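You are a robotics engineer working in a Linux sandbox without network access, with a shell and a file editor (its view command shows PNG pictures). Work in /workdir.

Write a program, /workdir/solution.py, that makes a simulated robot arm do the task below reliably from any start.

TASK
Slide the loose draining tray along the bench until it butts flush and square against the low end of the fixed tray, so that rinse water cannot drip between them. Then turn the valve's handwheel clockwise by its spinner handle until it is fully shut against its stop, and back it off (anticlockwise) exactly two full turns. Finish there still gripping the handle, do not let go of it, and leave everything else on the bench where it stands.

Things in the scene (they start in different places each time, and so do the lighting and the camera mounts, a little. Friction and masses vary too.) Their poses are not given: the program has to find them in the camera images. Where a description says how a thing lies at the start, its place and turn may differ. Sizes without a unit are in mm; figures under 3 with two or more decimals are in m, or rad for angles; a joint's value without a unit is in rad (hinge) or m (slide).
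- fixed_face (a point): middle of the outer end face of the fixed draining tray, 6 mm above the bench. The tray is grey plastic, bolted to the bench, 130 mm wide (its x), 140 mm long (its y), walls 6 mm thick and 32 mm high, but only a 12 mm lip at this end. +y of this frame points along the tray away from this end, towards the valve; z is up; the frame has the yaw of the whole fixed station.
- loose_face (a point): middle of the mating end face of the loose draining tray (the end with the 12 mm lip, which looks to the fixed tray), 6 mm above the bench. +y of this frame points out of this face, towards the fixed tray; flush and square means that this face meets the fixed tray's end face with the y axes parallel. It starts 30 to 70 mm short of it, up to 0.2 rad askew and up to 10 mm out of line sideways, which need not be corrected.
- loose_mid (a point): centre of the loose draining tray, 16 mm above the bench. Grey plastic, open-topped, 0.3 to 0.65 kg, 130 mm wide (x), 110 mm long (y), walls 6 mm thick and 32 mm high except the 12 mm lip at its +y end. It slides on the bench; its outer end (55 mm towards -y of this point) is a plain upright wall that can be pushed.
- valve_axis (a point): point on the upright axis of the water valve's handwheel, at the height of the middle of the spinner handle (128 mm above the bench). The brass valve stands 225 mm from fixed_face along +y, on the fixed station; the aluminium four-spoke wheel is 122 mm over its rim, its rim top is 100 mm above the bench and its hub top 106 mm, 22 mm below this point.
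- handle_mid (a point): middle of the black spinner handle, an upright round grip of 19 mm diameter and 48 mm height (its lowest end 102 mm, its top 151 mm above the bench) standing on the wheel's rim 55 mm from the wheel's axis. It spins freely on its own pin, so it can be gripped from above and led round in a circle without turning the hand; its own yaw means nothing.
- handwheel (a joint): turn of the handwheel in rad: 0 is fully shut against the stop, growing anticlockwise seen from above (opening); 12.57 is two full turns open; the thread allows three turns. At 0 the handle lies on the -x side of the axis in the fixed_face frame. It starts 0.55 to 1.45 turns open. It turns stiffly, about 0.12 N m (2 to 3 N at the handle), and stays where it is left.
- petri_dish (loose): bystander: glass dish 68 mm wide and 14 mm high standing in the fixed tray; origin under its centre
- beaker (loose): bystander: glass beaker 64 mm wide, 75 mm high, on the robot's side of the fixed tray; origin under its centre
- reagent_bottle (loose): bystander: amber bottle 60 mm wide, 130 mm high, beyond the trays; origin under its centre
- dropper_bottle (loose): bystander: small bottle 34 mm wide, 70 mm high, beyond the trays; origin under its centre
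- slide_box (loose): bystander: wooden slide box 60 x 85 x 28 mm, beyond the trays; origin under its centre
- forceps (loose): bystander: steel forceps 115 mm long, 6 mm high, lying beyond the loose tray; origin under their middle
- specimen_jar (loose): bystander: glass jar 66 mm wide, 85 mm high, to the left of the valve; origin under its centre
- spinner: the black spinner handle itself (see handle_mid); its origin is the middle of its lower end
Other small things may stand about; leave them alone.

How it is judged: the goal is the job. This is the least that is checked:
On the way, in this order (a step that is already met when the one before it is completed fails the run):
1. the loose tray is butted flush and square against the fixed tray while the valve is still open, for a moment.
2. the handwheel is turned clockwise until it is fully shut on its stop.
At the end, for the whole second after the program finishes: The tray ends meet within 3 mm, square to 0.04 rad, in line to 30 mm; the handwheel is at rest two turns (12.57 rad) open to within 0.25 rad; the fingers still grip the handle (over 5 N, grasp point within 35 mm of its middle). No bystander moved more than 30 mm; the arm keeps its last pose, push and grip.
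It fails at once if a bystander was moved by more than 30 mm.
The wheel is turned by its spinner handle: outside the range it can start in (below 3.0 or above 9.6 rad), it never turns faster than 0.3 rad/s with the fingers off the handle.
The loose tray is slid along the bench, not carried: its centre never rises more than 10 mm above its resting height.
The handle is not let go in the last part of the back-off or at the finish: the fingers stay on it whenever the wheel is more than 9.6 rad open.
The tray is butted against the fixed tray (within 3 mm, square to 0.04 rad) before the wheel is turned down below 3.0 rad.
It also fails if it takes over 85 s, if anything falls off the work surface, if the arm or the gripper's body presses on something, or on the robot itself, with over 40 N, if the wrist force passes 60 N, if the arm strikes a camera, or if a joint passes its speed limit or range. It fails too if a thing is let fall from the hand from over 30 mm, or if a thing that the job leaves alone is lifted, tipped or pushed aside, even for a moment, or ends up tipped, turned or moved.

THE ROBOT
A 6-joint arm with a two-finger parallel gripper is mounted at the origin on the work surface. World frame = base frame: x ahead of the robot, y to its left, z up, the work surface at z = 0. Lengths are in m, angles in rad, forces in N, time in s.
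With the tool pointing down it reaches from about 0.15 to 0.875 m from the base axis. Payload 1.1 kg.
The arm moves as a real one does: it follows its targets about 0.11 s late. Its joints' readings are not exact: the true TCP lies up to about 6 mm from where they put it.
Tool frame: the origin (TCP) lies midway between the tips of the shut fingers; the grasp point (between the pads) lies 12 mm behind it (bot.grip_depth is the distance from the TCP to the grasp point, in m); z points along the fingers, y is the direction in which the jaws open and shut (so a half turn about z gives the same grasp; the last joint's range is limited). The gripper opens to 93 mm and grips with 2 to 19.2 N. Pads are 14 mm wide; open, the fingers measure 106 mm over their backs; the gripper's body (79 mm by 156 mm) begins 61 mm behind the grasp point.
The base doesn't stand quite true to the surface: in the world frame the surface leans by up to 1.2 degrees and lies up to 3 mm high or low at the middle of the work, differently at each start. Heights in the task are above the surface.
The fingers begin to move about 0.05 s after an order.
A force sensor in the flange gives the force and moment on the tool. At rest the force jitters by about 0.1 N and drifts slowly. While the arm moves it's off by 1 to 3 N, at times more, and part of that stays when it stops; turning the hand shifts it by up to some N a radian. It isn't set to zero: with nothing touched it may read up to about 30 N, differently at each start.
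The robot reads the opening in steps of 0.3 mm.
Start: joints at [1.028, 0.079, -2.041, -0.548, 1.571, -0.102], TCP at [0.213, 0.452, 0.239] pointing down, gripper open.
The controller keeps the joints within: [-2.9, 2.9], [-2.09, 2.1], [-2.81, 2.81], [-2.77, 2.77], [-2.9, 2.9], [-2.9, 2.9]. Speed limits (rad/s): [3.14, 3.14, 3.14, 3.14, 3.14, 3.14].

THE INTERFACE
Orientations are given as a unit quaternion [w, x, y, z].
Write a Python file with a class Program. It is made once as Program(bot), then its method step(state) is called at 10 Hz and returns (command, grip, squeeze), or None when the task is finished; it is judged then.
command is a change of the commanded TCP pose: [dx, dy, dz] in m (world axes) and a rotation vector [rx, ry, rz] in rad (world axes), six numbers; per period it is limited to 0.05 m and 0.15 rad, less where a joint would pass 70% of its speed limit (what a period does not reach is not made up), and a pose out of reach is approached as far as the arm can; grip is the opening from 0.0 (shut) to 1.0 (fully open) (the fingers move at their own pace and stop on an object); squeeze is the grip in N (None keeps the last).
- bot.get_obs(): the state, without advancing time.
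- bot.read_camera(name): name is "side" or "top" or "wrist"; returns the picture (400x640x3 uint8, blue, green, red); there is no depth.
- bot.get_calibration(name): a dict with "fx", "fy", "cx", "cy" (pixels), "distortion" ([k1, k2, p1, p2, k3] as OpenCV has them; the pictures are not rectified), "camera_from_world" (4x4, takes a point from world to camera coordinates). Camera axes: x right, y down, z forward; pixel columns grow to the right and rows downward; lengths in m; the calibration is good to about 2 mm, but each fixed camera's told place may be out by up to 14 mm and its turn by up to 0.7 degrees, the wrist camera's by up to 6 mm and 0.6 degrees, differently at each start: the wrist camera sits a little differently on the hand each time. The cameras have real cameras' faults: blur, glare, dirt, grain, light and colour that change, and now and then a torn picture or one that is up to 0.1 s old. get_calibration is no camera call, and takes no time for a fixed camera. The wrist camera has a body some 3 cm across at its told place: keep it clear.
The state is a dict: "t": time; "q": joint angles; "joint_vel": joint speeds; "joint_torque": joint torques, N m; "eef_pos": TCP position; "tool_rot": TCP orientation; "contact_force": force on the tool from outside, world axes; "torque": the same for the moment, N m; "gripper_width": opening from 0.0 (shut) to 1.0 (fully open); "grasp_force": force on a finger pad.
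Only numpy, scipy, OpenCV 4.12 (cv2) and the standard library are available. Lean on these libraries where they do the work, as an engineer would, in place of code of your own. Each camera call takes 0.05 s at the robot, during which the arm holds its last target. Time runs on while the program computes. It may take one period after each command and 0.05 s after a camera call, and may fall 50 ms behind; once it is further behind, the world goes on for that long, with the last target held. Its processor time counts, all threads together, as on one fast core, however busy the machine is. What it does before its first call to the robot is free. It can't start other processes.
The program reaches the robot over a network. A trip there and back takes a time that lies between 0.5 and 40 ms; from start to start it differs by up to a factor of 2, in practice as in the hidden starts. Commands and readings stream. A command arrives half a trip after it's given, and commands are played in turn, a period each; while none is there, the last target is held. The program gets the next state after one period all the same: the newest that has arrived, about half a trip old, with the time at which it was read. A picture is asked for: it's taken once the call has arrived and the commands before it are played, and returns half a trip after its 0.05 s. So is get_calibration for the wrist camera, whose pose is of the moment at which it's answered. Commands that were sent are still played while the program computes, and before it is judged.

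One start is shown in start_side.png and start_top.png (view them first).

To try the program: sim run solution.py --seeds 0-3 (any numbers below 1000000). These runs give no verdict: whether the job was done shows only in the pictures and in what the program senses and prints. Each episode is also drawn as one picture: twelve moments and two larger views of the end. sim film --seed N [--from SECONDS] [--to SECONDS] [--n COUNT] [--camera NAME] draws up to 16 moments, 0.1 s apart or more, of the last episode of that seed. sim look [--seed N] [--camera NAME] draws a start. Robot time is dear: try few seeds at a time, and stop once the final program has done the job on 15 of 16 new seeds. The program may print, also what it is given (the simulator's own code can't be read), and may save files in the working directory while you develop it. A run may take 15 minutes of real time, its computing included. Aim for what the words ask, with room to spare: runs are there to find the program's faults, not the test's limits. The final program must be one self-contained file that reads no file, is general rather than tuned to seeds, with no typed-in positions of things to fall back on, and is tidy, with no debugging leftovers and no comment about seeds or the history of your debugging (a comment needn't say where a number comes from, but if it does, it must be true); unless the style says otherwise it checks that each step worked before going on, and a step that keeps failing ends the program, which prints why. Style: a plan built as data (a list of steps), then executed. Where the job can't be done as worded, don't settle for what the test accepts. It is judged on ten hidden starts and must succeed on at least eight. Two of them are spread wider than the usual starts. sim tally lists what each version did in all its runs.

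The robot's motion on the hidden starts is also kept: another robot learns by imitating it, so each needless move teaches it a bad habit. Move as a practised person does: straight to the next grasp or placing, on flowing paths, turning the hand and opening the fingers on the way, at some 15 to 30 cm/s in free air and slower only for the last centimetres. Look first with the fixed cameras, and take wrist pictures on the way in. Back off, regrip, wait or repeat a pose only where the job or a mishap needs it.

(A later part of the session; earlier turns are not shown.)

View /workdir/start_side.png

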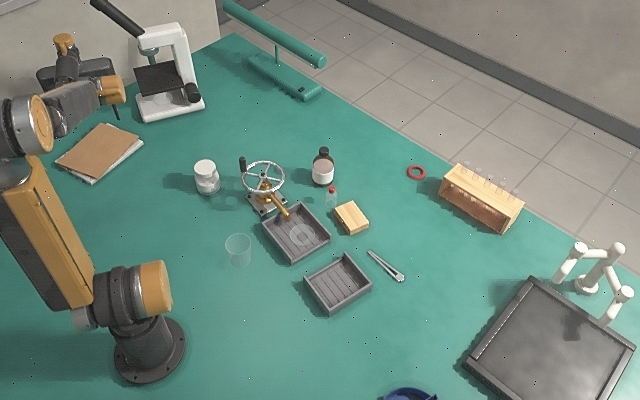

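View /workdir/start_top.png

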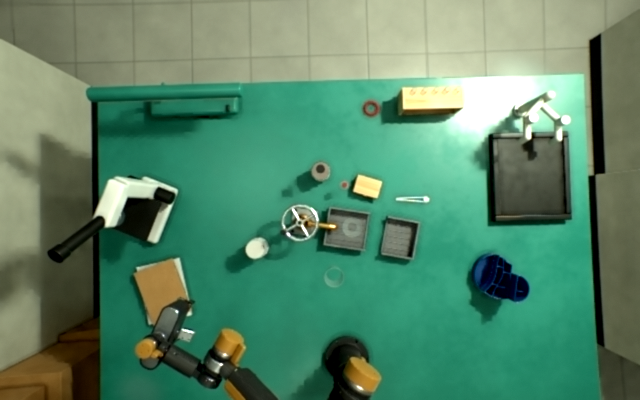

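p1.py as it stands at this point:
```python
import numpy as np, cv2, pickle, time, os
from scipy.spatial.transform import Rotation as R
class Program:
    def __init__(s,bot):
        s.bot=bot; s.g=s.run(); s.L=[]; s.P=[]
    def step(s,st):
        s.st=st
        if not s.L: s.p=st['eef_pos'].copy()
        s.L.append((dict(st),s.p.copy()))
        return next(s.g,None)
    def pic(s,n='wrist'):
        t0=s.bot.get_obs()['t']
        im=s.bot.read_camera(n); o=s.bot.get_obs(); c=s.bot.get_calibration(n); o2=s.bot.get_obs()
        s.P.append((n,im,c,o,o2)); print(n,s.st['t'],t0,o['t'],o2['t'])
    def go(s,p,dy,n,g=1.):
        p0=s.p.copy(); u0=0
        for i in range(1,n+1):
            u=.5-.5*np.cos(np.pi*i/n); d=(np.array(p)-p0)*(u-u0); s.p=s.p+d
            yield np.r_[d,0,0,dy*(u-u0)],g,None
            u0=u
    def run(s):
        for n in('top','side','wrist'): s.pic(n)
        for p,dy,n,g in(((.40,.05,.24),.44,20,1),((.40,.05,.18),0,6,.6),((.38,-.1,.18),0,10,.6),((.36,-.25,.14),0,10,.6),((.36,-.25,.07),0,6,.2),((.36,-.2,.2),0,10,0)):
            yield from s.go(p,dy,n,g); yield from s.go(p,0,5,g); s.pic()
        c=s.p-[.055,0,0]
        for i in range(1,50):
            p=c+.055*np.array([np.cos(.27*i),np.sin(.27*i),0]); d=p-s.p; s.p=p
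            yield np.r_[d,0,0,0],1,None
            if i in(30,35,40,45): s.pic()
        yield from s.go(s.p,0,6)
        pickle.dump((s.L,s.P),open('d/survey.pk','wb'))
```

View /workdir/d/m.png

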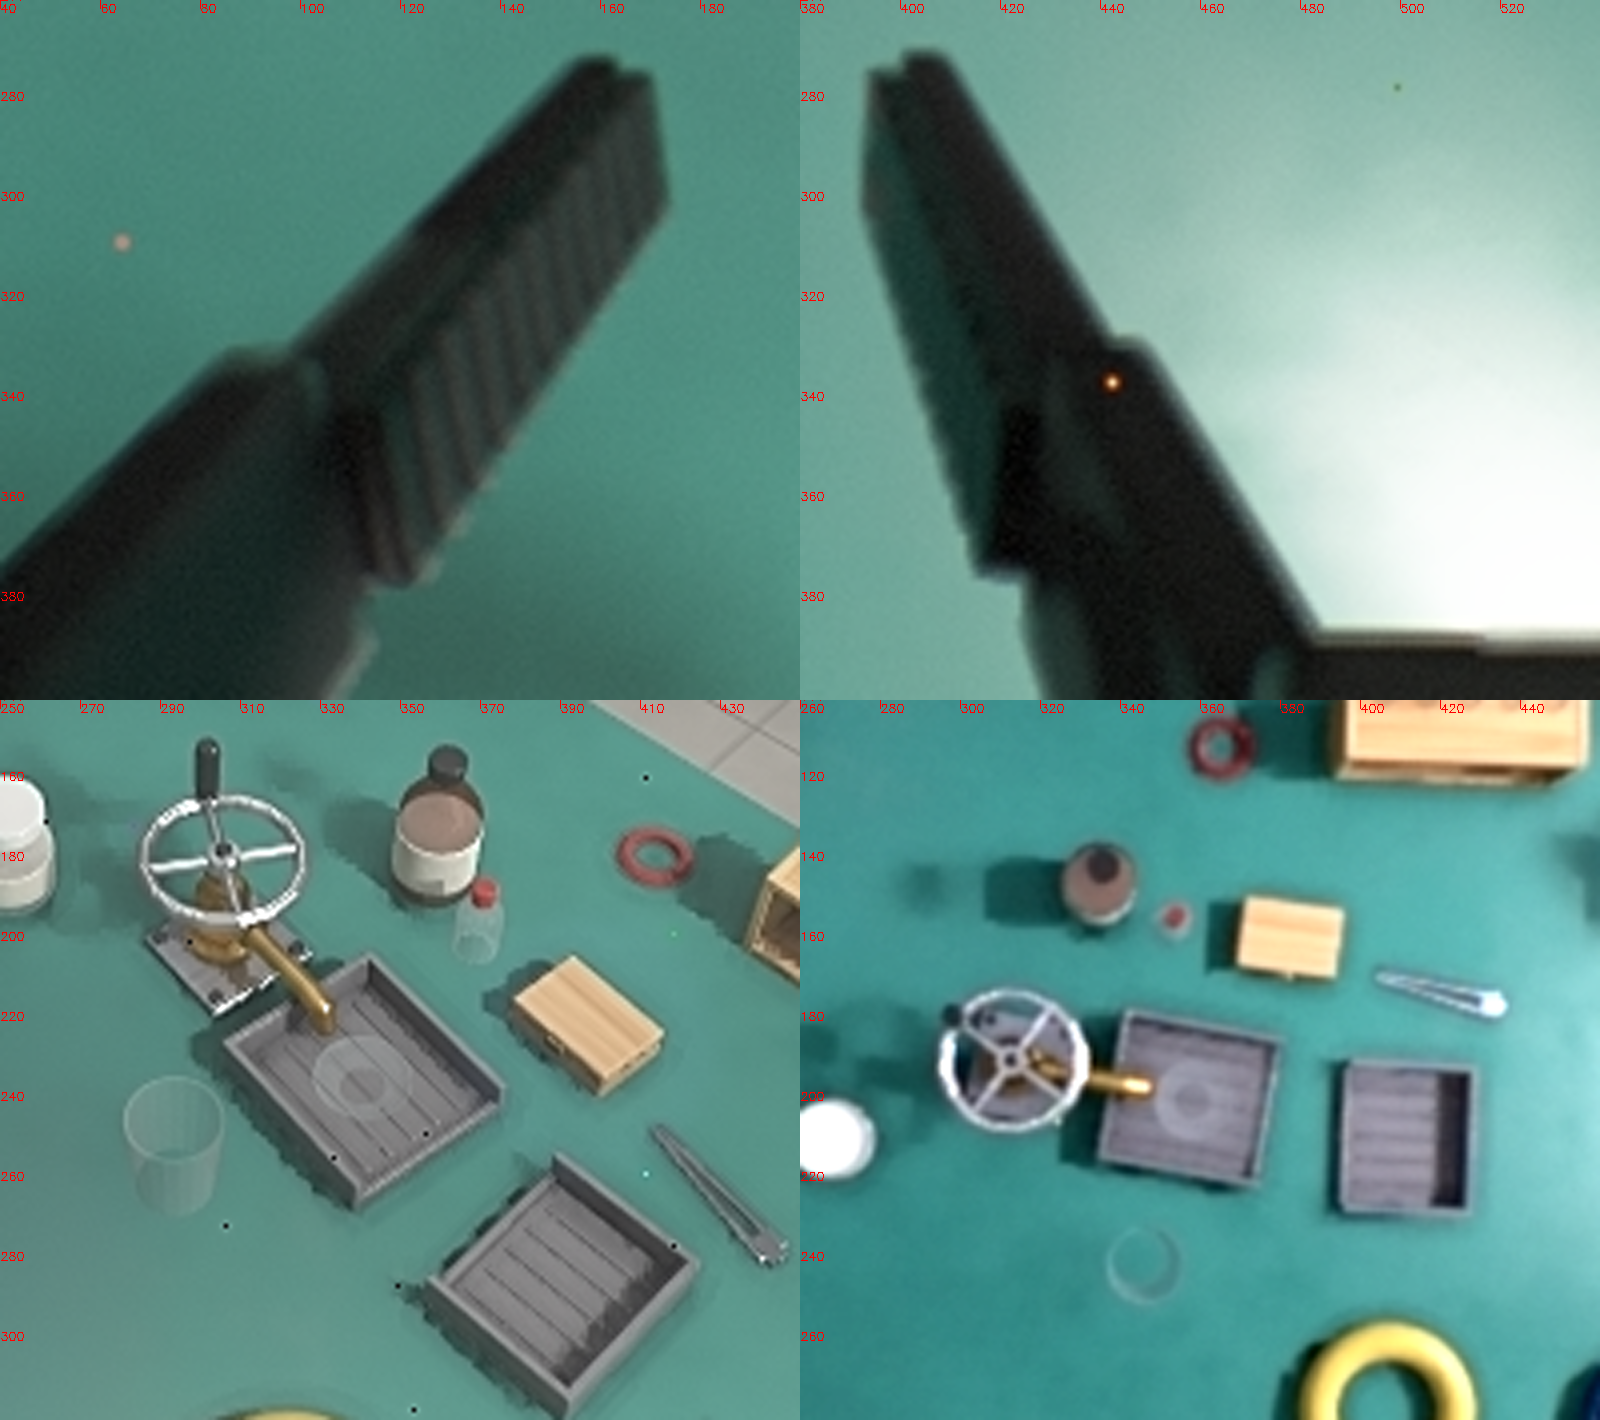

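```bash
cd /workdir; cat > vis.py <<'E'
"""Butt the loose tray against the fixed one, shut the valve, then back it off two turns.

The scene is located by fitting an edge model to the pictures: first the fixed cameras',
then wrist pictures taken in passing. Both contacts (tray on tray, wheel on its stop) are
felt with the force sensor. The job itself is the list PLAN at the end of the file.
"""
from dataclasses import dataclass
from typing import Callable

import cv2
import numpy as np
from scipy.interpolate import BSpline, PchipInterpolator
from scipy.linalg import block_diag
from scipy.ndimage import gaussian_filter1d, maximum_filter1d
from scipy.spatial.transform import Rotation

cv2.setNumThreads(1)

# Sizes of things, in m.
TRAY_HALF_WIDTH, FIXED_LENGTH, LOOSE_LENGTH = 0.065, 0.140, 0.110
WALL, WALL_HEIGHT, LIP_HEIGHT = 0.006, 0.032, 0.012
VALVE_Y, CRANK = 0.225, 0.055
RIM_Z, RIM_RADIUS, RIM_SIDES, SPOKE_RADIUS = 0.094, 0.006, 12, 0.004
HANDLE_RADIUS, HANDLE_MID_Z, HANDLE_TOP_Z = 0.0095, 0.128, 0.151
FULL_OPENING, PAD_HALF_WIDTH = 0.093, 0.007

# Outline of the open +y finger as the wrist camera sees it: pairs of tool-frame points.
FINGER_OUTLINE = 1e-3 * np.array([
    [[-7.0, 46.5, -34.0], [-7.0, 46.5, -1.0]],
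    [[-6.0, 46.5, 0.0], [6.0, 46.5, 0.0]],
])

# The scene vector: pose of the fixed_face frame, the loose face in that frame, and the
# wheel's angle from shut (modulo one turn).
X, Y, Z, LEAN_X, LEAN_Y, YAW, SIDEWAYS, GAP, SKEW, WHEEL = range(10)

UP = np.array([0.0, 0.0, 1.0])
TURN = 2 * np.pi


# ---------------------------------------------------------------- geometry

def unit(v):
    return v / np.maximum(np.linalg.norm(v, axis=-1, keepdims=True), 1e-12)


def wrap(angle):
    return (angle + np.pi) % TURN - np.pi


def rotation(vector):
    return cv2.Rodrigues(np.asarray(vector, float))[0]


def pose(rot, position):
    matrix = np.eye(4)
    matrix[:3, :3], matrix[:3, 3] = rot, position
    return matrix


def place(frame, points):
    return np.asarray(points) @ frame[:3, :3].T + frame[:3, 3]


def station_frame(scene):
    lean = rotation([scene[LEAN_X], scene[LEAN_Y], 0])
    return pose(lean @ rotation(scene[YAW] * UP), scene[[X, Y, Z]])


def loose_frame(scene):
    offset = [scene[SIDEWAYS], -scene[GAP], 0]
    return station_frame(scene) @ pose(rotation(scene[SKEW] * UP), offset)


def wheel_frame(scene):
    """On the bench under the valve's axis, with x towards the handle."""
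    return station_frame(scene) @ pose(rotation((np.pi + scene[WHEEL]) * UP), [0, VALVE_Y, 0])


# ---------------------------------------------------------------- pictures and edge fitting

class View:
    """One picture, with the lens and the pose (camera to world) it was taken with."""

    def __init__(self, picture, lens, frame):
        self.lens, self.frame = lens, frame
        self.colour = cv2.GaussianBlur(picture.astype(np.float32), (0, 0), 0.7)

    def moved(self, error):
        """The camera's pose after a small shift and turn, both in world axes."""
        return pose(rotation(error[3:]) @ self.frame[:3, :3], self.frame[:3, 3] + error[:3])

    def project(self, points, frame=None):
        frame = self.frame if frame is None else frame
        p = (points - frame[:3, 3]) @ frame[:3, :3]
        depth = np.maximum(p[..., 2], 0.01)
        x, y = p[..., 0] / depth, p[..., 1] / depth
        k1, k2, p1, p2, k3 = self.lens["distortion"]
        r2 = np.minimum(x * x + y * y, 1.2)
        radial = 1 + r2 * (k1 + r2 * (k2 + r2 * k3))
        u = x * radial + 2 * p1 * x * y + p2 * (r2 + 2 * x * x)
        v = y * radial + 2 * p2 * x * y + p1 * (r2 + 2 * y * y)
        return np.stack([u * self.lens["fx"] + self.lens["cx"],
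                         v * self.lens["fy"] + self.lens["cy"]], -1)

    def sample(self, pixels):
        grid = pixels.reshape(len(pixels), -1, 2).astype(np.float32)
        values = cv2.remap(self.colour, grid, None, cv2.INTER_LINEAR,
                           borderMode=cv2.BORDER_REPLICATE)
        return values.reshape(*pixels.shape[:-1], 3)

    def contains(self, pixels):
        size = np.array(self.colour.shape[1::-1])
        return np.all((pixels > 3) & (pixels < size - 4), axis=-1)


def greenness(colour):
    """High on the bench, in light or shade; near zero on grey things."""
    return (colour[..., 1] - colour[..., 2]) / (colour[..., 1] + colour[..., 2] + 20)


# What is expected on the outer side of an edge (to the right of its direction in the picture).
ANYTHING, GREENER, BRIGHTER = range(3)


def edge_strength(view, ends, normals, kinds, reach):
    """For each edge, how well (0 to 1) the picture shows it at each pixel along its normal."""
    along = np.linspace(0.05, 0.95, 7)[:, None]
    points = ends[:, None, 0] * (1 - along) + ends[:, None, 1] * along
    across = np.arange(-reach - 2, reach + 3)[:, None] * normals[:, None, None]
    profile = view.sample(points[:, :, None] + across).mean(axis=1)
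    step = np.linalg.norm(profile[:, 3:-1] - profile[:, 1:-3], axis=-1)
    green, grey = greenness(profile), profile.mean(axis=-1)
    greener = np.clip((green[:, 4:] - green[:, :-4]) / 0.05, 0.3, 1.5)
    brighter = np.where(grey[:, 4:] > grey[:, :-4], 1.5, 0.1)
    step = step * np.choose(kinds[:, None], [1.0, greener, brighter])
    return step / (step + 5 + 2 * np.median(step))


def best_match(strength, shift, slope, rng):
    """Search the prior (unit normal) for the parameters that put most edges on strong steps.

    Parameters w move the edges to the profile positions shift + slope @ w.
    """
    rows, last = np.arange(len(strength)), strength.shape[1] - 1
    _, effect, axes = np.linalg.svd(slope / np.sqrt(len(slope)), full_matrices=False)
    kept, spread = np.zeros((1, slope.shape[1])), max(1.2 * effect[0], 1.0)
    while spread > 0.5:
        sigma = np.minimum(spread / (effect + 1e-9), 1.2 if len(kept) == 1 else 0.5)
        sigma[effect < 0.15 * spread] = 0
        jumps = (rng.standard_normal((1200, len(effect))) * sigma) @ axes
        tried = np.vstack([kept, kept[rng.integers(len(kept), size=len(jumps))] + jumps])
        blur = 0.15 * spread + 0.3
        smooth = gaussian_filter1d(maximum_filter1d(strength, 2 * int(blur / 2) + 1), blur)
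        index = np.clip(np.rint(shift + tried @ slope.T), 0, last).astype(int)
        score = smooth[rows, index].sum(axis=1) - 0.15 * (tried ** 2).sum(axis=1)
        kept = tried[np.argsort(-score)[:40]]
        spread *= 0.55
    return kept[0]


def nearest_steps(strength, expected):
    """Sub-pixel position and strength of the step close to each expected profile position."""
    left, mid, right = strength[:, :-2], strength[:, 1:-1], strength[:, 2:]
    bend = np.minimum(left - 2 * mid + right, -1e-6)
    position = np.arange(1, strength.shape[1] - 1) + np.clip(0.5 * (left - right) / bend, -1, 1)
    peak = mid * ((mid >= left) & (mid > right))
    merit = peak * np.exp(-0.5 * ((position - expected[:, None]) / 2.0) ** 2)
    choice = np.arange(len(strength)), merit.argmax(axis=1)
    return position[choice], peak[choice]


def fit_edges(view, edges_at, kinds, visible, mean, cov):
    """Update a Gaussian estimate so that the model's edges lie on the picture's.

    edges_at(parameters) gives the edges' ends in pixels; visible(ends) says which can be seen.
    Returns the new mean and covariance, and for each edge 1 (found), 0 (not) or nan (hidden).
    """
    rng = np.random.default_rng(0)
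    root = np.linalg.cholesky(cov)
    w, information = np.zeros(len(mean)), np.eye(len(mean))
    found = np.full(len(kinds), np.nan)
    for searching in (True, False):
        ends = edges_at(mean + root @ w)
        seen = visible(ends)
        if seen.sum() < 6:
            return mean, cov, np.full(len(kinds), np.nan)
        ends = ends[seen]
        normals = unit(ends[:, 1] - ends[:, 0])[:, ::-1] * [-1, 1]
        nudged = np.array([edges_at(mean + root @ w + 0.01 * c)[seen] for c in root.T])
        slope = ((nudged - ends).mean(axis=2) * normals).sum(axis=-1).T / 0.01
        reach = int(min(3 * np.linalg.norm(slope, axis=1).max(), 70) * searching) + 6
        strength = edge_strength(view, ends, normals, kinds[seen], reach)
        shift = reach - slope @ w
        if searching:
            w = best_match(strength, shift, slope, rng)
        for _ in range(5):
            expected = shift + slope @ w
            position, peak = nearest_steps(strength, expected)
            weight = peak / (1 + ((position - expected) / 1.5) ** 2) ** 2
            information = slope.T @ (weight[:, None] * slope) + np.eye(len(w))
            w = np.linalg.solve(information, slope.T @ (weight * (position - shift)))
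    found[seen] = (abs(position - expected) < 1.5) & (peak > 0.35)
    return mean + root @ w, root @ np.linalg.solve(information, root.T), found


def share_found(found):
    """Share of the visible edges that were found; zero if too few are in view."""
    return np.nanmean(found) if np.isfinite(found).sum() >= 4 else 0.0


# ---------------------------------------------------------------- edge models

def pieces(start, end, count):
    points = np.linspace(start, end, count + 1)
    return np.stack([points[:-1], points[1:]], axis=1)


def tray_edges(length, eye):
    """Edges, and their kinds, of a tray with its lip at y = 0, seen from the point eye."""
    w = TRAY_HALF_WIDTH
    corners = np.array([[-w, 0, 0], [w, 0, 0], [w, length, 0], [-w, length, 0], [-w, 0, 0]])
    edges, kinds = [], []
    for a, b, height in zip(corners, corners[1:], [LIP_HEIGHT] + 3 * [WALL_HEIGHT]):
        along = unit(b - a)
        outward = np.cross(along, UP)
        foot = pieces(a + WALL * along, b - WALL * along, 5)
        lines = [(foot + height * UP - WALL * outward, ANYTHING)]
        if unit(eye - a) @ outward > 0.06:
            lines += [(foot + height * UP, ANYTHING), (foot, GREENER)]
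        else:
            lines += [(foot + height * UP, GREENER)]
        for line, kind in lines:
            edges.append(line)
            kinds += [kind] * len(line)
    return np.vstack(edges), kinds


def rod_edges(axes, radius, eye):
    """The two outlines of each round rod, seen from the point eye."""
    side = radius * unit(np.cross(axes[:, 1] - axes[:, 0], eye - axes[:, 0]))[:, None]
    return np.vstack([axes + side, (axes - side)[:, ::-1]])


def ring(angles, radius, z):
    return np.stack([radius * np.cos(angles), radius * np.sin(angles), z + 0 * angles], axis=-1)


def rim_edges(eye):
    corners = ring(np.linspace(0, TURN, RIM_SIDES + 1), CRANK, RIM_Z)
    edges = rod_edges(np.stack([corners[:-1], corners[1:]], axis=1), RIM_RADIUS, eye)
    return edges, [GREENER] * len(edges)


def spoke_edges(eye):
    axes = [pieces(ring(a, 0.016, RIM_Z), ring(a, 0.046, RIM_Z), 2) for a in np.arange(4) * TURN / 4]
    edges = rod_edges(np.vstack(axes), SPOKE_RADIUS, eye)
    return edges, [ANYTHING] * len(edges)


def handle_edges(eye):
    edges = rod_edges(pieces([CRANK, 0, 0.110], [CRANK, 0, 0.143], 3), HANDLE_RADIUS, eye)
    return edges, [BRIGHTER] * len(edges)


HALF_TURN = pose(rotation(np.pi * UP), np.zeros(3))
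PARTS = {
    "fixed": (station_frame, lambda eye: tray_edges(FIXED_LENGTH, eye)),
    "loose": (lambda s: loose_frame(s) @ HALF_TURN, lambda eye: tray_edges(LOOSE_LENGTH, eye)),
    "rim": (wheel_frame, rim_edges),
    "spokes": (wheel_frame, spoke_edges),
    "handle": (wheel_frame, handle_edges),
}
TRAYS, VALVE = ("fixed", "loose"), ("rim", "spokes", "handle")


@dataclass
class Estimate:
    """The scene vector, its covariance, and the share of edges found in the last picture."""
    scene: np.ndarray
    cov: np.ndarray
    quality: float = 0.0

    def loosened(self, sigmas):
        cov = self.cov.copy()
        for index, sigma in sigmas.items():
            cov[index, index] += sigma ** 2
        return Estimate(self.scene.copy(), cov, self.quality)

    def updated(self, view, parts, camera_cov, blocked=()):
        """The estimate after one more picture, whose camera pose errs by camera_cov.

        blocked lists polygons of the picture in which the scene is hidden.
        """
        models, kinds, n = [], [], len(self.scene)
        for frame_of, edges_of in (PARTS[name] for name in parts):
            eye = place(np.linalg.inv(frame_of(self.scene)), view.frame[:3, 3])
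            edges, edge_kinds = edges_of(eye)
            models.append((frame_of, edges))
            kinds += edge_kinds

        def edges_at(p):
            points = np.vstack([place(frame_of(p[:n]), edges) for frame_of, edges in models])
            return view.project(points, view.moved(p[n:]))

        def visible(ends):
            free = [all(cv2.pointPolygonTest(polygon, tuple(mid), False) < 0 for polygon in blocked)
                    for mid in ends.mean(axis=1)]
            return view.contains(ends).all(axis=1) & free

        mean, cov, found = fit_edges(view, edges_at, np.array(kinds), visible,
                                     np.r_[self.scene, np.zeros(6)], block_diag(self.cov, camera_cov))
        return Estimate(mean[:n], cov[:n, :n], share_found(found))


def pose_cov(shift, turn):
    return np.diag([shift ** 2] * 3 + [turn ** 2] * 3)


FIXED_CAMERA_COV = pose_cov(0.008, 0.006)


# ---------------------------------------------------------------- finding things

def station_guesses(view):
    """Rough estimates from the grey-on-green pattern of the trays and the valve's foot."""
    cell, origin = 0.006, np.array([0.0, -0.6])
    grid = origin + cell * np.stack(np.mgrid[:170, :215], axis=-1)
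    green = greenness(view.sample(view.project(np.insert(grid, 2, WALL_HEIGHT / 2, axis=-1))))
    grey = np.clip(1 - green / max(np.percentile(green, 65), 0.03), 0, 1).astype(np.float32)
    half = np.array([32, 48])
    offsets = cell * (np.stack(np.mgrid[:2 * half[0] + 1, :2 * half[1] + 1], axis=-1) - half)
    matches = []
    for yaw in np.arange(-0.72, 0.73, 0.08):
        x, y = np.moveaxis(offsets @ rotation(yaw * UP)[:2, :2], -1, 0)
        trays = (y > 0) & (y < FIXED_LENGTH) | (y < -0.05) & (y > -0.05 - LOOSE_LENGTH)
        solid = trays & (abs(x) < TRAY_HALF_WIDTH) | (np.hypot(x, y - VALVE_Y) < 0.045)
        around = (abs(x) < 0.105) & (y > -0.21) & (y < 0.2) & ~solid
        pattern = (solid / solid.sum() - around / around.sum()).astype(np.float32)
        _, score, _, corner = cv2.minMaxLoc(cv2.matchTemplate(grey, pattern, cv2.TM_CCORR))
        matches.append((score, *(origin + cell * (half + corner[::-1])), yaw))
    _, x, y, yaw = max(matches)
    sigmas = np.array([0.008, 0.010, 0.005, 0.012, 0.012, 0.07, 0.008, 0.015, 0.13, 0.01])
    return Estimate(np.array([x, y, 0, 0, 0, yaw, 0, 0.05, 0, 0]), np.diag(sigmas ** 2))


WHEEL_ANGLES = np.linspace(0, TURN, 120, endpoint=False)


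def handle_evidence(view, scene):
    """For each of WHEEL_ANGLES: how black the handle's place is and how bright the spokes' are."""
    def colours(angles, spots):
        points = np.stack([ring(angles - scene[WHEEL], r, z) for r, z in spots], axis=1)
        return view.sample(view.project(place(wheel_frame(scene), points)))

    spokes = colours(WHEEL_ANGLES, [(r, RIM_Z) for r in np.linspace(0.02, 0.042, 5)])
    level = np.median(spokes.max(axis=-1)) + 10
    bright = np.tile(spokes.min(axis=-1).mean(axis=1).reshape(4, -1).mean(axis=0), 4)
    column = [(CRANK, z) for z in np.linspace(0.112, 0.145, 6)]
    handle = np.hstack([colours(WHEEL_ANGLES + d, column) for d in (-0.06, 0, 0.06)])
    return (0.5 * bright - handle.max(axis=-1).mean(axis=1)) / level


def find_scene(views):
    """Estimate the scene from the fixed cameras, trusting the clearer view if they disagree."""
    outline = TRAYS + ("rim",)
    fits = [(station_guesses(v).updated(v, outline, pose_cov(1e-4, 1e-4)), v) for v in views]
    fits.sort(key=lambda fit: -fit[0].quality)
    best = fits[0][0]
    fits = fits[:1] + [(e, v) for e, v in fits[1:]
                       if e.quality > 0.4 and np.linalg.norm((e.scene - best.scene)[:2]) < 0.05]
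    evidence = sum(handle_evidence(view, e.scene) for e, view in fits)
    scene = np.mean([e.scene for e, _ in fits], axis=0)
    scene[[Z, LEAN_X, LEAN_Y]] = 0
    scene[WHEEL] = WHEEL_ANGLES[np.argmax(evidence)]
    sigmas = np.array([0.010, 0.010, 0.005, 0.012, 0.012, 0.02, 0.003, 0.004, 0.03, 0.1])
    return Estimate(scene, np.diag(sigmas ** 2), best.quality)


def find_camera_mount(view):
    """Correct the wrist camera's pose in the tool frame from where it sees the open fingers."""
    right = np.vstack([pieces(a, b, 1 + int(np.linalg.norm(b - a) / 0.007)) for a, b in FINGER_OUTLINE])
    edges = np.vstack([right, right[:, ::-1] * [1, -1, 1]])
    error, _, found = fit_edges(view, lambda e: view.project(edges, view.moved(e)),
                                np.full(len(edges), BRIGHTER), lambda ends: view.contains(ends).all(axis=1),
                                np.zeros(6), pose_cov(0.003, 0.004))
    return view.moved(error), share_found(found)
E
cat > dbg.py <<'E'
import numpy as np, cv2
def hook(M, out, k=3):
    orig=M.fit_edges
    def f(view,edges_at,kinds,visible,mean,cov):
        r=orig(view,edges_at,kinds,visible,mean,cov)
        out.append((view.colour,edges_at(r[0]),r[2],r[0],mean))
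        return r
    M.fit_edges=f
def draw(rec,size=(480,400),crop=True):
    im,e,found=rec[:3]
    if crop:
        p=e[np.isfinite(found)].reshape(-1,2) if np.isfinite(found).any() else np.array([[0,0],[640,400.]])
        lo,hi=p.min(0)-12,p.max(0)+12
    else: lo,hi=np.zeros(2),np.array([640,400.])
    k=min(np.array(size)/(hi-lo)); A=np.array([[k,0,-k*lo[0]],[0,k,-k*lo[1]]])
    o=cv2.warpAffine(np.clip(im,0,255).astype(np.uint8),A,size,flags=cv2.INTER_CUBIC)
    for s,f in zip(e,found):
        a,b=np.clip((s-lo)*k*16,-1e6,1e6).astype(int)
        cv2.line(o,tuple(map(int,a)),tuple(map(int,b)),(255,0,0) if f==1 else (0,0,255) if f==0 else (0,255,255),1,cv2.LINE_AA,4)
    return o
def sheet(I,n,path='d/m.png'):
    I=list(I)
    while len(I)%n: I.append(I[0]*0)
    cv2.imwrite(path,np.vstack([np.hstack(I[i:i+n]) for i in range(0,len(I),n)]))
E
cat > t1.py <<'E'
import vis as M,dbg,pickle,time,numpy as np,cv2
np.set_printoptions(precision=3,suppress=True,linewidth=200)
out=[];dbg.hook(M,out);I=[]
for i in range(16):
    d=pickle.load(open(f'd/s{i}.pk','rb'));t=time.process_time()
    V=[M.View(d[n][0],d[n+'_c'],np.linalg.inv(d[n+'_c']['camera_from_world'])) for n in('side','top')]
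    e=M.find_scene(V);print(i,round(time.process_time()-t,2),e.scene)
    for r,v in zip(out[-2:],V):
        ev=M.handle_evidence(v,r[3][:10]); a=M.WHEEL_ANGLES[ev.argmax()]
        print('     ',r[3][:9],round(M.share_found(r[2]),2),round(a,2),round(ev.max()-ev[abs(M.wrap(M.WHEEL_ANGLES-a))>.5].max(),2))
        s=r[3][:10].copy();s[9]=e.scene[9];p=v.project(M.place(M.wheel_frame(s),[.055,0,.135]));cv2.circle(r[0],tuple(map(int,np.rint(p))),1,(255,0,255),-1)
        I.append(dbg.draw(r,(320,260)))
dbg.sheet(I,6)
# back-project finger corners
d=pickle.load(open('d/s10.pk','rb'));st=d['st'];c=d['wrist_c']
T=M.pose(M.Rotation.from_quat(st['tool_rot'],scalar_first=True).as_matrix(),st['eef_pos']);F=np.linalg.inv(c['camera_from_world']@T)
K=np.array([[c['fx'],0,c['cx']],[0,c['fy'],c['cy']],[0,0,1]])
for L,R in[((170,275),(393.5,274)),((174,302),(392,301)),((124,377),(415,375)),((155,272),(408,270.5)),((98,329),(442,327)),((85,330),(449,328)),((42,370),(475,370))]:
    r=cv2.undistortPoints(np.array([L,R],float)[:,None],K,c['distortion'])[:,0]; r=np.c_[r,[1,1]]@F[:3,:3].T
    for w in(.093,.099,.106):
        k=w/(r[1,1]-r[0,1]);print((F[:3,3]+k*r.mean(0))*1e3,end='')
    print()
E
python3 t1.py
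```

View /workdir/d/m.png

```text
0 0.19 [ 0.502 -0.046  0.     0.     0.    -0.226  0.002  0.034  0.099  6.231]
      [ 0.494 -0.047 -0.003  0.008  0.004 -0.215  0.002  0.034  0.088] 0.86 6.23 0.49
      [ 0.511 -0.044 -0.001  0.003  0.001 -0.236  0.002  0.034  0.11 ] 0.8 6.23 0.47
1 0.27 [ 0.444  0.033  0.     0.     0.     0.18   0.     0.048 -0.008  3.77 ]
      [ 0.448  0.02  -0.004 -0.003  0.011  0.179 -0.001  0.052 -0.008] 0.73 3.72 0.32
      [ 0.44   0.047  0.001  0.001 -0.     0.181  0.002  0.044 -0.009] 0.85 3.77 0.39
2 0.27 [ 0.508  0.043  0.     0.     0.    -0.19   0.007  0.043 -0.124  0.105]
      [ 0.51   0.051 -0.     0.005  0.002 -0.194  0.007  0.046 -0.118] 0.8 0.1 0.45
      [ 0.506  0.036 -0.001  0.003 -0.    -0.185  0.008  0.04  -0.13 ] 0.85 0.05 0.65
3 0.28 [ 0.443  0.001  0.     0.     0.     0.034 -0.001  0.05  -0.118  5.184]
      [ 0.443  0.003 -0.002 -0.003  0.001  0.031 -0.003  0.049 -0.104] 0.81 5.18 0.32
      [ 0.442 -0.     0.     0.001 -0.001  0.036  0.     0.052 -0.131] 0.83 5.18 0.79
4 0.26 [ 0.489  0.004  0.     0.     0.    -0.195  0.007  0.053 -0.098  6.231]
      [ 0.488  0.001  0.001  0.005  0.006 -0.186  0.008  0.054 -0.093] 0.78 0.0 0.52
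      [ 0.49   0.006 -0.003  0.002  0.    -0.203  0.006  0.053 -0.103] 0.8 6.23 0.66
5 0.28 [ 0.606 -0.026  0.     0.     0.    -0.111  0.003  0.053 -0.159  1.728]
      [ 0.604 -0.02   0.002  0.004  0.001 -0.121  0.005  0.054 -0.144] 0.89 1.73 0.51
      [ 0.609 -0.031 -0.004  0.003 -0.002 -0.102  0.001  0.052 -0.174] 0.84 1.78 0.49
6 0.27 [ 0.513 -0.101  0.     0.     0.    -0.068  0.01   0.043 -0.027  2.67 ]
      [ 0.521 -0.092  0.     0.007  0.    -0.073  0.01   0.04  -0.047] 0.78 2.67 0.36
      [ 0.505 -0.109 -0.002  0.004  0.002 -0.063  0.01   0.046 -0.008] 0.79 2.67 0.95
7 0.29 [ 0.455 -0.061  0.     0.     0.    -0.139 -0.006  0.033  0.146  5.603]
      [ 0.455 -0.053 -0.001  0.009  0.002 -0.131 -0.01   0.031  0.14 ] 0.8 5.6 0.33
      [ 0.455 -0.069 -0.003  0.005 -0.    -0.147 -0.002  0.034  0.152] 0.82 5.6 0.92
8 0.28 [ 0.428  0.097  0.     0.     0.     0.122  0.004  0.052 -0.012  6.021]
      [ 0.425  0.092 -0.002 -0.003  0.005  0.124  0.006  0.053 -0.003] 0.85 6.07 0.46
      [ 0.431  0.102  0.003 -0.001  0.001  0.119  0.002  0.051 -0.021] 0.88 6.02 0.62
9 0.3 [ 0.52  -0.082  0.     0.     0.     0.129 -0.004  0.031  0.136  4.189]
      [ 0.505 -0.079 -0.005  0.001  0.007  0.122 -0.005  0.028  0.162] 0.9 4.24 0.43
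      [ 0.535 -0.085 -0.003  0.005  0.002  0.136 -0.004  0.034  0.109] 0.83 4.19 0.75
10 0.3 [ 0.524 -0.144  0.     0.     0.    -0.186  0.     0.06   0.137  4.294]
      [ 0.525 -0.136  0.002  0.008  0.005 -0.173 -0.004  0.06   0.145] 0.83 4.29 0.29
      [ 0.523 -0.152 -0.002  0.004  0.001 -0.199  0.004  0.06   0.129] 0.84 4.29 0.83
11 0.27 [ 0.423 -0.151  0.     0.     0.    -0.215  0.     0.035 -0.106  0.995]
      [ 0.437 -0.146 -0.001 -0.001 -0.001 -0.205  0.     0.039 -0.128] 0.81 0.99 0.31
      [ 0.409 -0.156 -0.002  0.002  0.    -0.224  0.     0.031 -0.083] 0.77 0.99 0.31
12 0.27 [ 0.53  -0.014  0.     0.     0.    -0.133  0.005  0.057 -0.131  3.613]
      [ 0.523 -0.013  0.003  0.002 -0.002 -0.128  0.005  0.06  -0.136] 0.9 3.61 0.41
      [ 0.536 -0.015  0.    -0.    -0.001 -0.138  0.004  0.054 -0.126] 0.87 3.61 0.86
13 0.27 [ 0.622 -0.014  0.     0.     0.    -0.117 -0.001  0.032 -0.144  1.361]
      [ 0.608 -0.019 -0.001  0.004  0.006 -0.127  0.005  0.034 -0.173] 0.82 1.36 0.66
      [ 0.636 -0.009  0.     0.002 -0.001 -0.108 -0.006  0.03  -0.116] 0.81 1.36 0.54
14 0.28 [ 0.5    0.024  0.     0.     0.     0.18  -0.003  0.044  0.063  1.414]
      [ 0.497  0.016 -0.001 -0.002 -0.002  0.17  -0.001  0.04   0.081] 0.87 1.41 0.38
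      [ 0.504  0.032 -0.002  0.001 -0.001  0.19  -0.004  0.048  0.046] 0.88 1.41 0.48
15 0.28 [ 0.505 -0.023  0.     0.     0.    -0.188  0.003  0.059 -0.069  4.922]
      [ 0.494 -0.026  0.     0.006  0.003 -0.211  0.005  0.062 -0.05 ] 0.85 4.97 0.46
      [ 0.515 -0.02   0.     0.002 -0.001 -0.165  0.001  0.057 -0.088] 0.85 4.92 0.64
[ 2.974 -4.187  2.321][-1.899 -5.32  11.606][-7.584 -6.642 22.438]
[-9.898 -4.096  2.411][-15.602  -5.223  11.702][-22.256  -6.538  22.54 ]
[-10.285  -4.07  -41.325][-16.014  -5.195 -34.857][-22.697  -6.508 -27.31 ]
[ 12.953  -2.257 -14.201][ 8.723 -3.266 -5.983][ 3.789 -4.442  3.606]
[ 15.776  -1.283 -52.862][ 11.729  -2.229 -47.138][  7.007  -3.332 -40.46 ]
[ 18.991  -1.251 -57.847][ 15.151  -2.194 -52.444][ 10.671  -3.295 -46.141]
[ 20.072  -0.709 -73.868][ 16.302  -1.618 -69.498][ 11.904  -2.678 -64.401]
```

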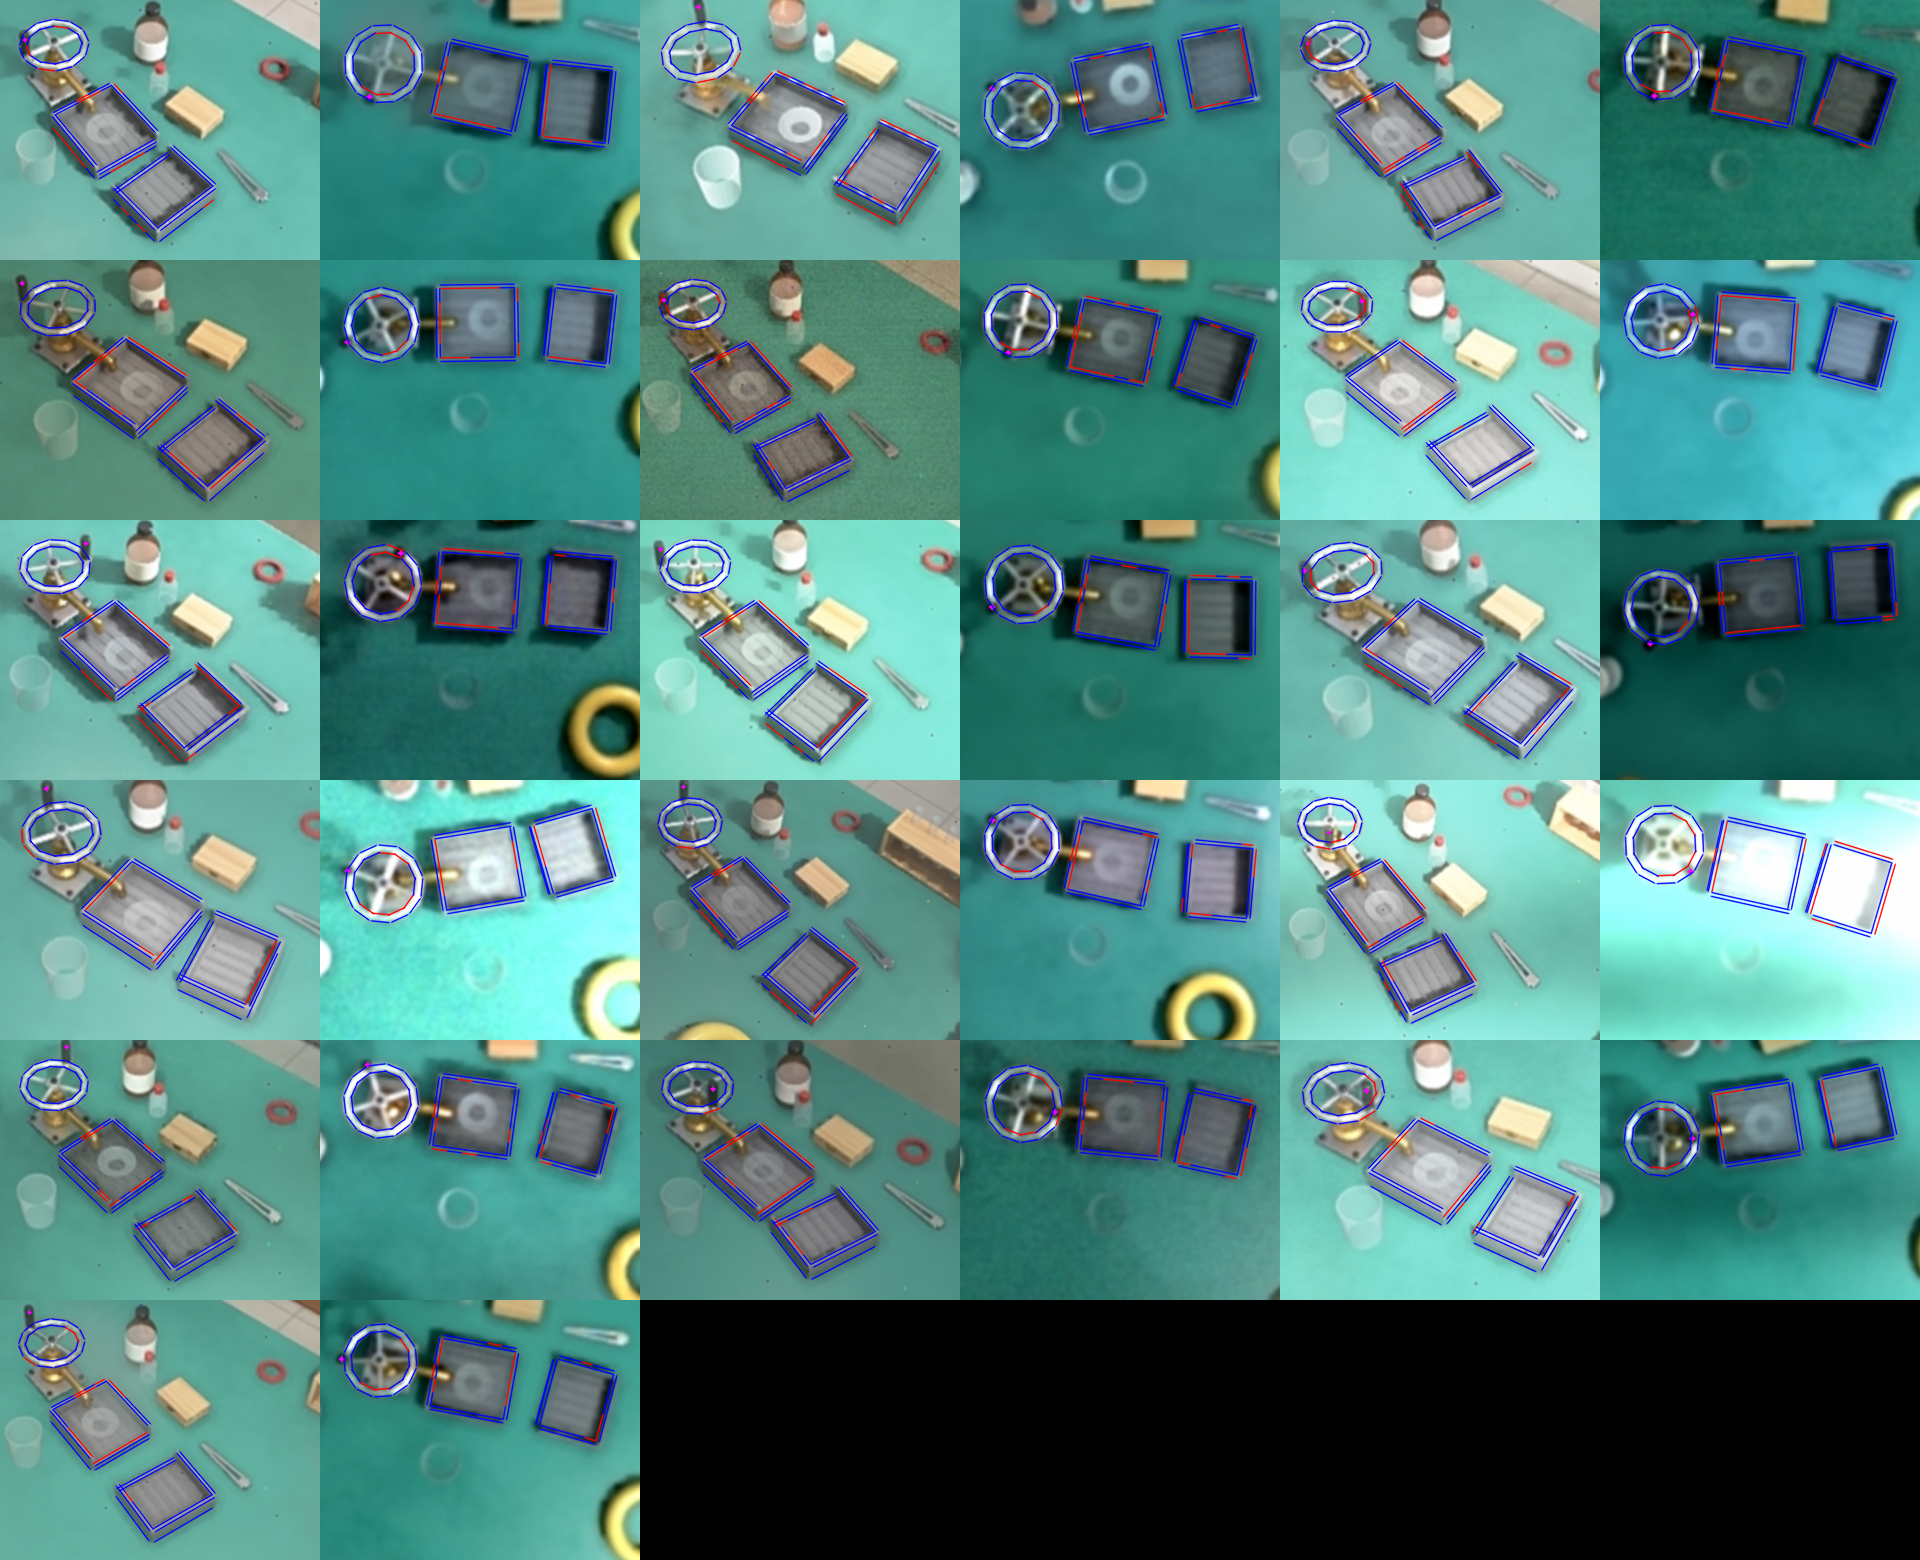

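```bash
cd /workdir; python3 - <<'E'
s=open('vis.py').read()
a=s.index("    [[-7.0, 46.5, -34.0]"); b=s.index("])",s.index("[6.0, 46.5, 0.0]],")+18)
s=s[:a]+"""    [[-6.7, 46.5, -2.0], [-6.7, 46.5, -40.0]],
    [[5.0, 46.5, 0.0], [-5.0, 46.5, 0.0]],
    [[7.5, 52.5, 1.0], [7.5, 50.0, 1.0]],
    [[6.5, 48.7, 0.0], [6.5, 47.0, 0.0]],
    [[10.3, 53.0, -40.0], [7.4, 53.0, 0.0]],
"""+s[b:]
open('vis.py','w').write(s)
E
cat > t2.py <<'E'
import vis as M,dbg,pickle,time,numpy as np,cv2
np.set_printoptions(precision=1,suppress=True,linewidth=200)
out=[];dbg.hook(M,out);I=[];E=[]
def TT(st): return M.pose(M.Rotation.from_quat(st['tool_rot'],scalar_first=True).as_matrix(),st['eef_pos'])
for i in range(16):
    d=pickle.load(open(f'd/s{i}.pk','rb'));c=d['wrist_c']
    F=np.linalg.inv(c['camera_from_world']@TT(d['st']))
    for im in d['wrist']:
        G,q=M.find_camera_mount(M.View(im,c,F)); print(out[-1][3]*1e3,round(q,2),end=' ')
    if i==0: G0=G
    print();E.append(out[-1][3]);
    if i<3:I.append(dbg.draw(out[-1],(640,480)))
print(np.mean(E,0)*1e3,np.std(E,0)*1e3)
L,P=pickle.load(open('d/survey.pk','rb'))
e=M.find_scene([M.View(p[1],p[2],np.linalg.inv(p[2]['camera_from_world'])) for p in P[:2]]);print(e.scene*1e3)
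for n,im,c,o,o2 in P[3:9]:
    t=time.process_time()
    r=e.updated(M.View(im,c,TT(o)@G0),M.TRAYS+M.VALVE,M.pose_cov(.001,.002));print(r.scene*1e3,r.quality,time.process_time()-t,o['q'])
    I.append(dbg.draw(out[-1],(640,480)))
dbg.sheet(I,3)
E
python3 t2.py
```

View /workdir/d/m.png

```text
[ 2.6 -1.6  2.  -2.3  1.4  2.6] 0.97 [ 2.6 -1.6  2.  -2.3  1.3  2.6] 0.97 
[ 1.8  4.1  1.5 -1.7  0.8  0.7] 0.94 [ 1.8  4.1  1.4 -1.7  0.7  0.6] 0.91 
[ 3.8 -0.3 -0.6  1.5  1.  -2.1] 0.91 [ 3.8 -0.4 -0.6  1.4  0.9 -2.1] 0.88 
[-1.3  0.4  2.5 -0.4  1.1  0. ] 0.81 [-1.3  0.4  2.6 -0.3  1.1  0. ] 0.81 
[-1.5  0.4 -4.2 -0.9 -0.2  1.9] 0.88 [-1.5  0.4 -4.2 -1.  -0.2  1.9] 0.88 
[-4.3 -0.8 -2.5  0.9 -1.3 -1. ] 0.97 [-4.4 -0.8 -2.5  0.9 -1.2 -0.9] 0.97 
[-0.3 -1.7  4.4 -1.7  0.7  1.5] 0.91 [-0.3 -1.6  4.3 -1.7  0.7  1.6] 0.88 
[ 0.   1.9  1.2 -1.9  0.1  1.9] 0.94 [ 0.   1.9  1.2 -1.9  0.1  1.9] 0.94 
[ 1.   2.3  1.3  0.7  0.4 -2.7] 0.88 [ 1.   2.3  1.3  0.7  0.4 -2.7] 0.88 
[-0.6 -1.9  1.5  0.9  0.2  0. ] 0.97 [-0.6 -1.8  1.5  1.2  0.4 -0.1] 0.94 
[ 2.8  3.9 -2.1 -1.8  1.   0.5] 0.91 [ 2.8  3.9 -2.1 -1.8  1.   0.6] 0.91 
[ 3.8 -0.9 -0.9  1.4  1.  -0.9] 0.78 [ 3.8 -0.9 -0.9  1.5  1.  -0.9] 0.78 
[-2.8  0.7  4.  -0.6  0.9 -0.8] 0.91 [-2.8  0.8  4.  -0.5  0.9 -0.8] 0.91 
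[-0.2 -2.5  2.6  1.7 -0.1 -1.1] 0.88 [-0.2 -2.5  2.6  1.7 -0.  -1.1] 0.91 
[ 1.8 -1.   1.3 -0.7  1.1  0.9] 0.97 [ 1.8 -0.9  1.4 -0.6  1.2  1. ] 0.94 
[-1.5  5.5  4.1 -2.1  0.8 -0.9] 0.91 [-1.5  5.5  4.1 -2.1  0.8 -0.9] 0.91 
[ 0.3  0.5  1.  -0.4  0.6  0. ] [2.3 2.3 2.4 1.4 0.6 1.5]
[ 502.2  -45.8    0.     0.     0.  -225.9    2.3   33.9   94.9 6230.8]
[ 499.1  -48.5   -5.3   10.7    7.  -217.3    1.    27.6  100.4 6214.7] 0.675 0.11064469999999993 [-0.  -0.2 -2.3 -0.5  1.6 -1.6]
[ 500.1  -48.7   -5.8    8.1    9.8 -215.3    1.3   33.9   96.  6230.1] 0.7111111111111111 0.11189080000000029 [-0.  -0.1 -2.4 -0.7  1.6 -1.6]
[ 500.5  -46.8   -6.3    6.9    7.2 -216.5    1.1   34.    96.6 6230.8] 0.8194444444444444 0.09599488000000012 [-0.4 -0.1 -2.4 -0.7  1.6 -2. ]
[ 500.6  -45.4   -5.5    5.3    7.1 -223.5    2.1   33.9  100.7 6230.8] 1.0 0.09534989999999999 [-0.7  0.1 -2.3 -0.9  1.6 -2.3]
[ 500.1  -45.5   -0.6    0.4    1.3 -223.4    2.1   33.9  101.2 6230.8] 0.9166666666666666 0.0794157000000002 [-0.7  0.3 -2.4 -1.1  1.6 -2.3]
[ 499.7  -45.4   -4.7    9.3   10.9 -223.5    2.1   34.   101.  6230.8] 0.9555555555555556 0.0937955399999999 [-0.6 -0.1 -2.3 -0.7  1.6 -2.2]
```

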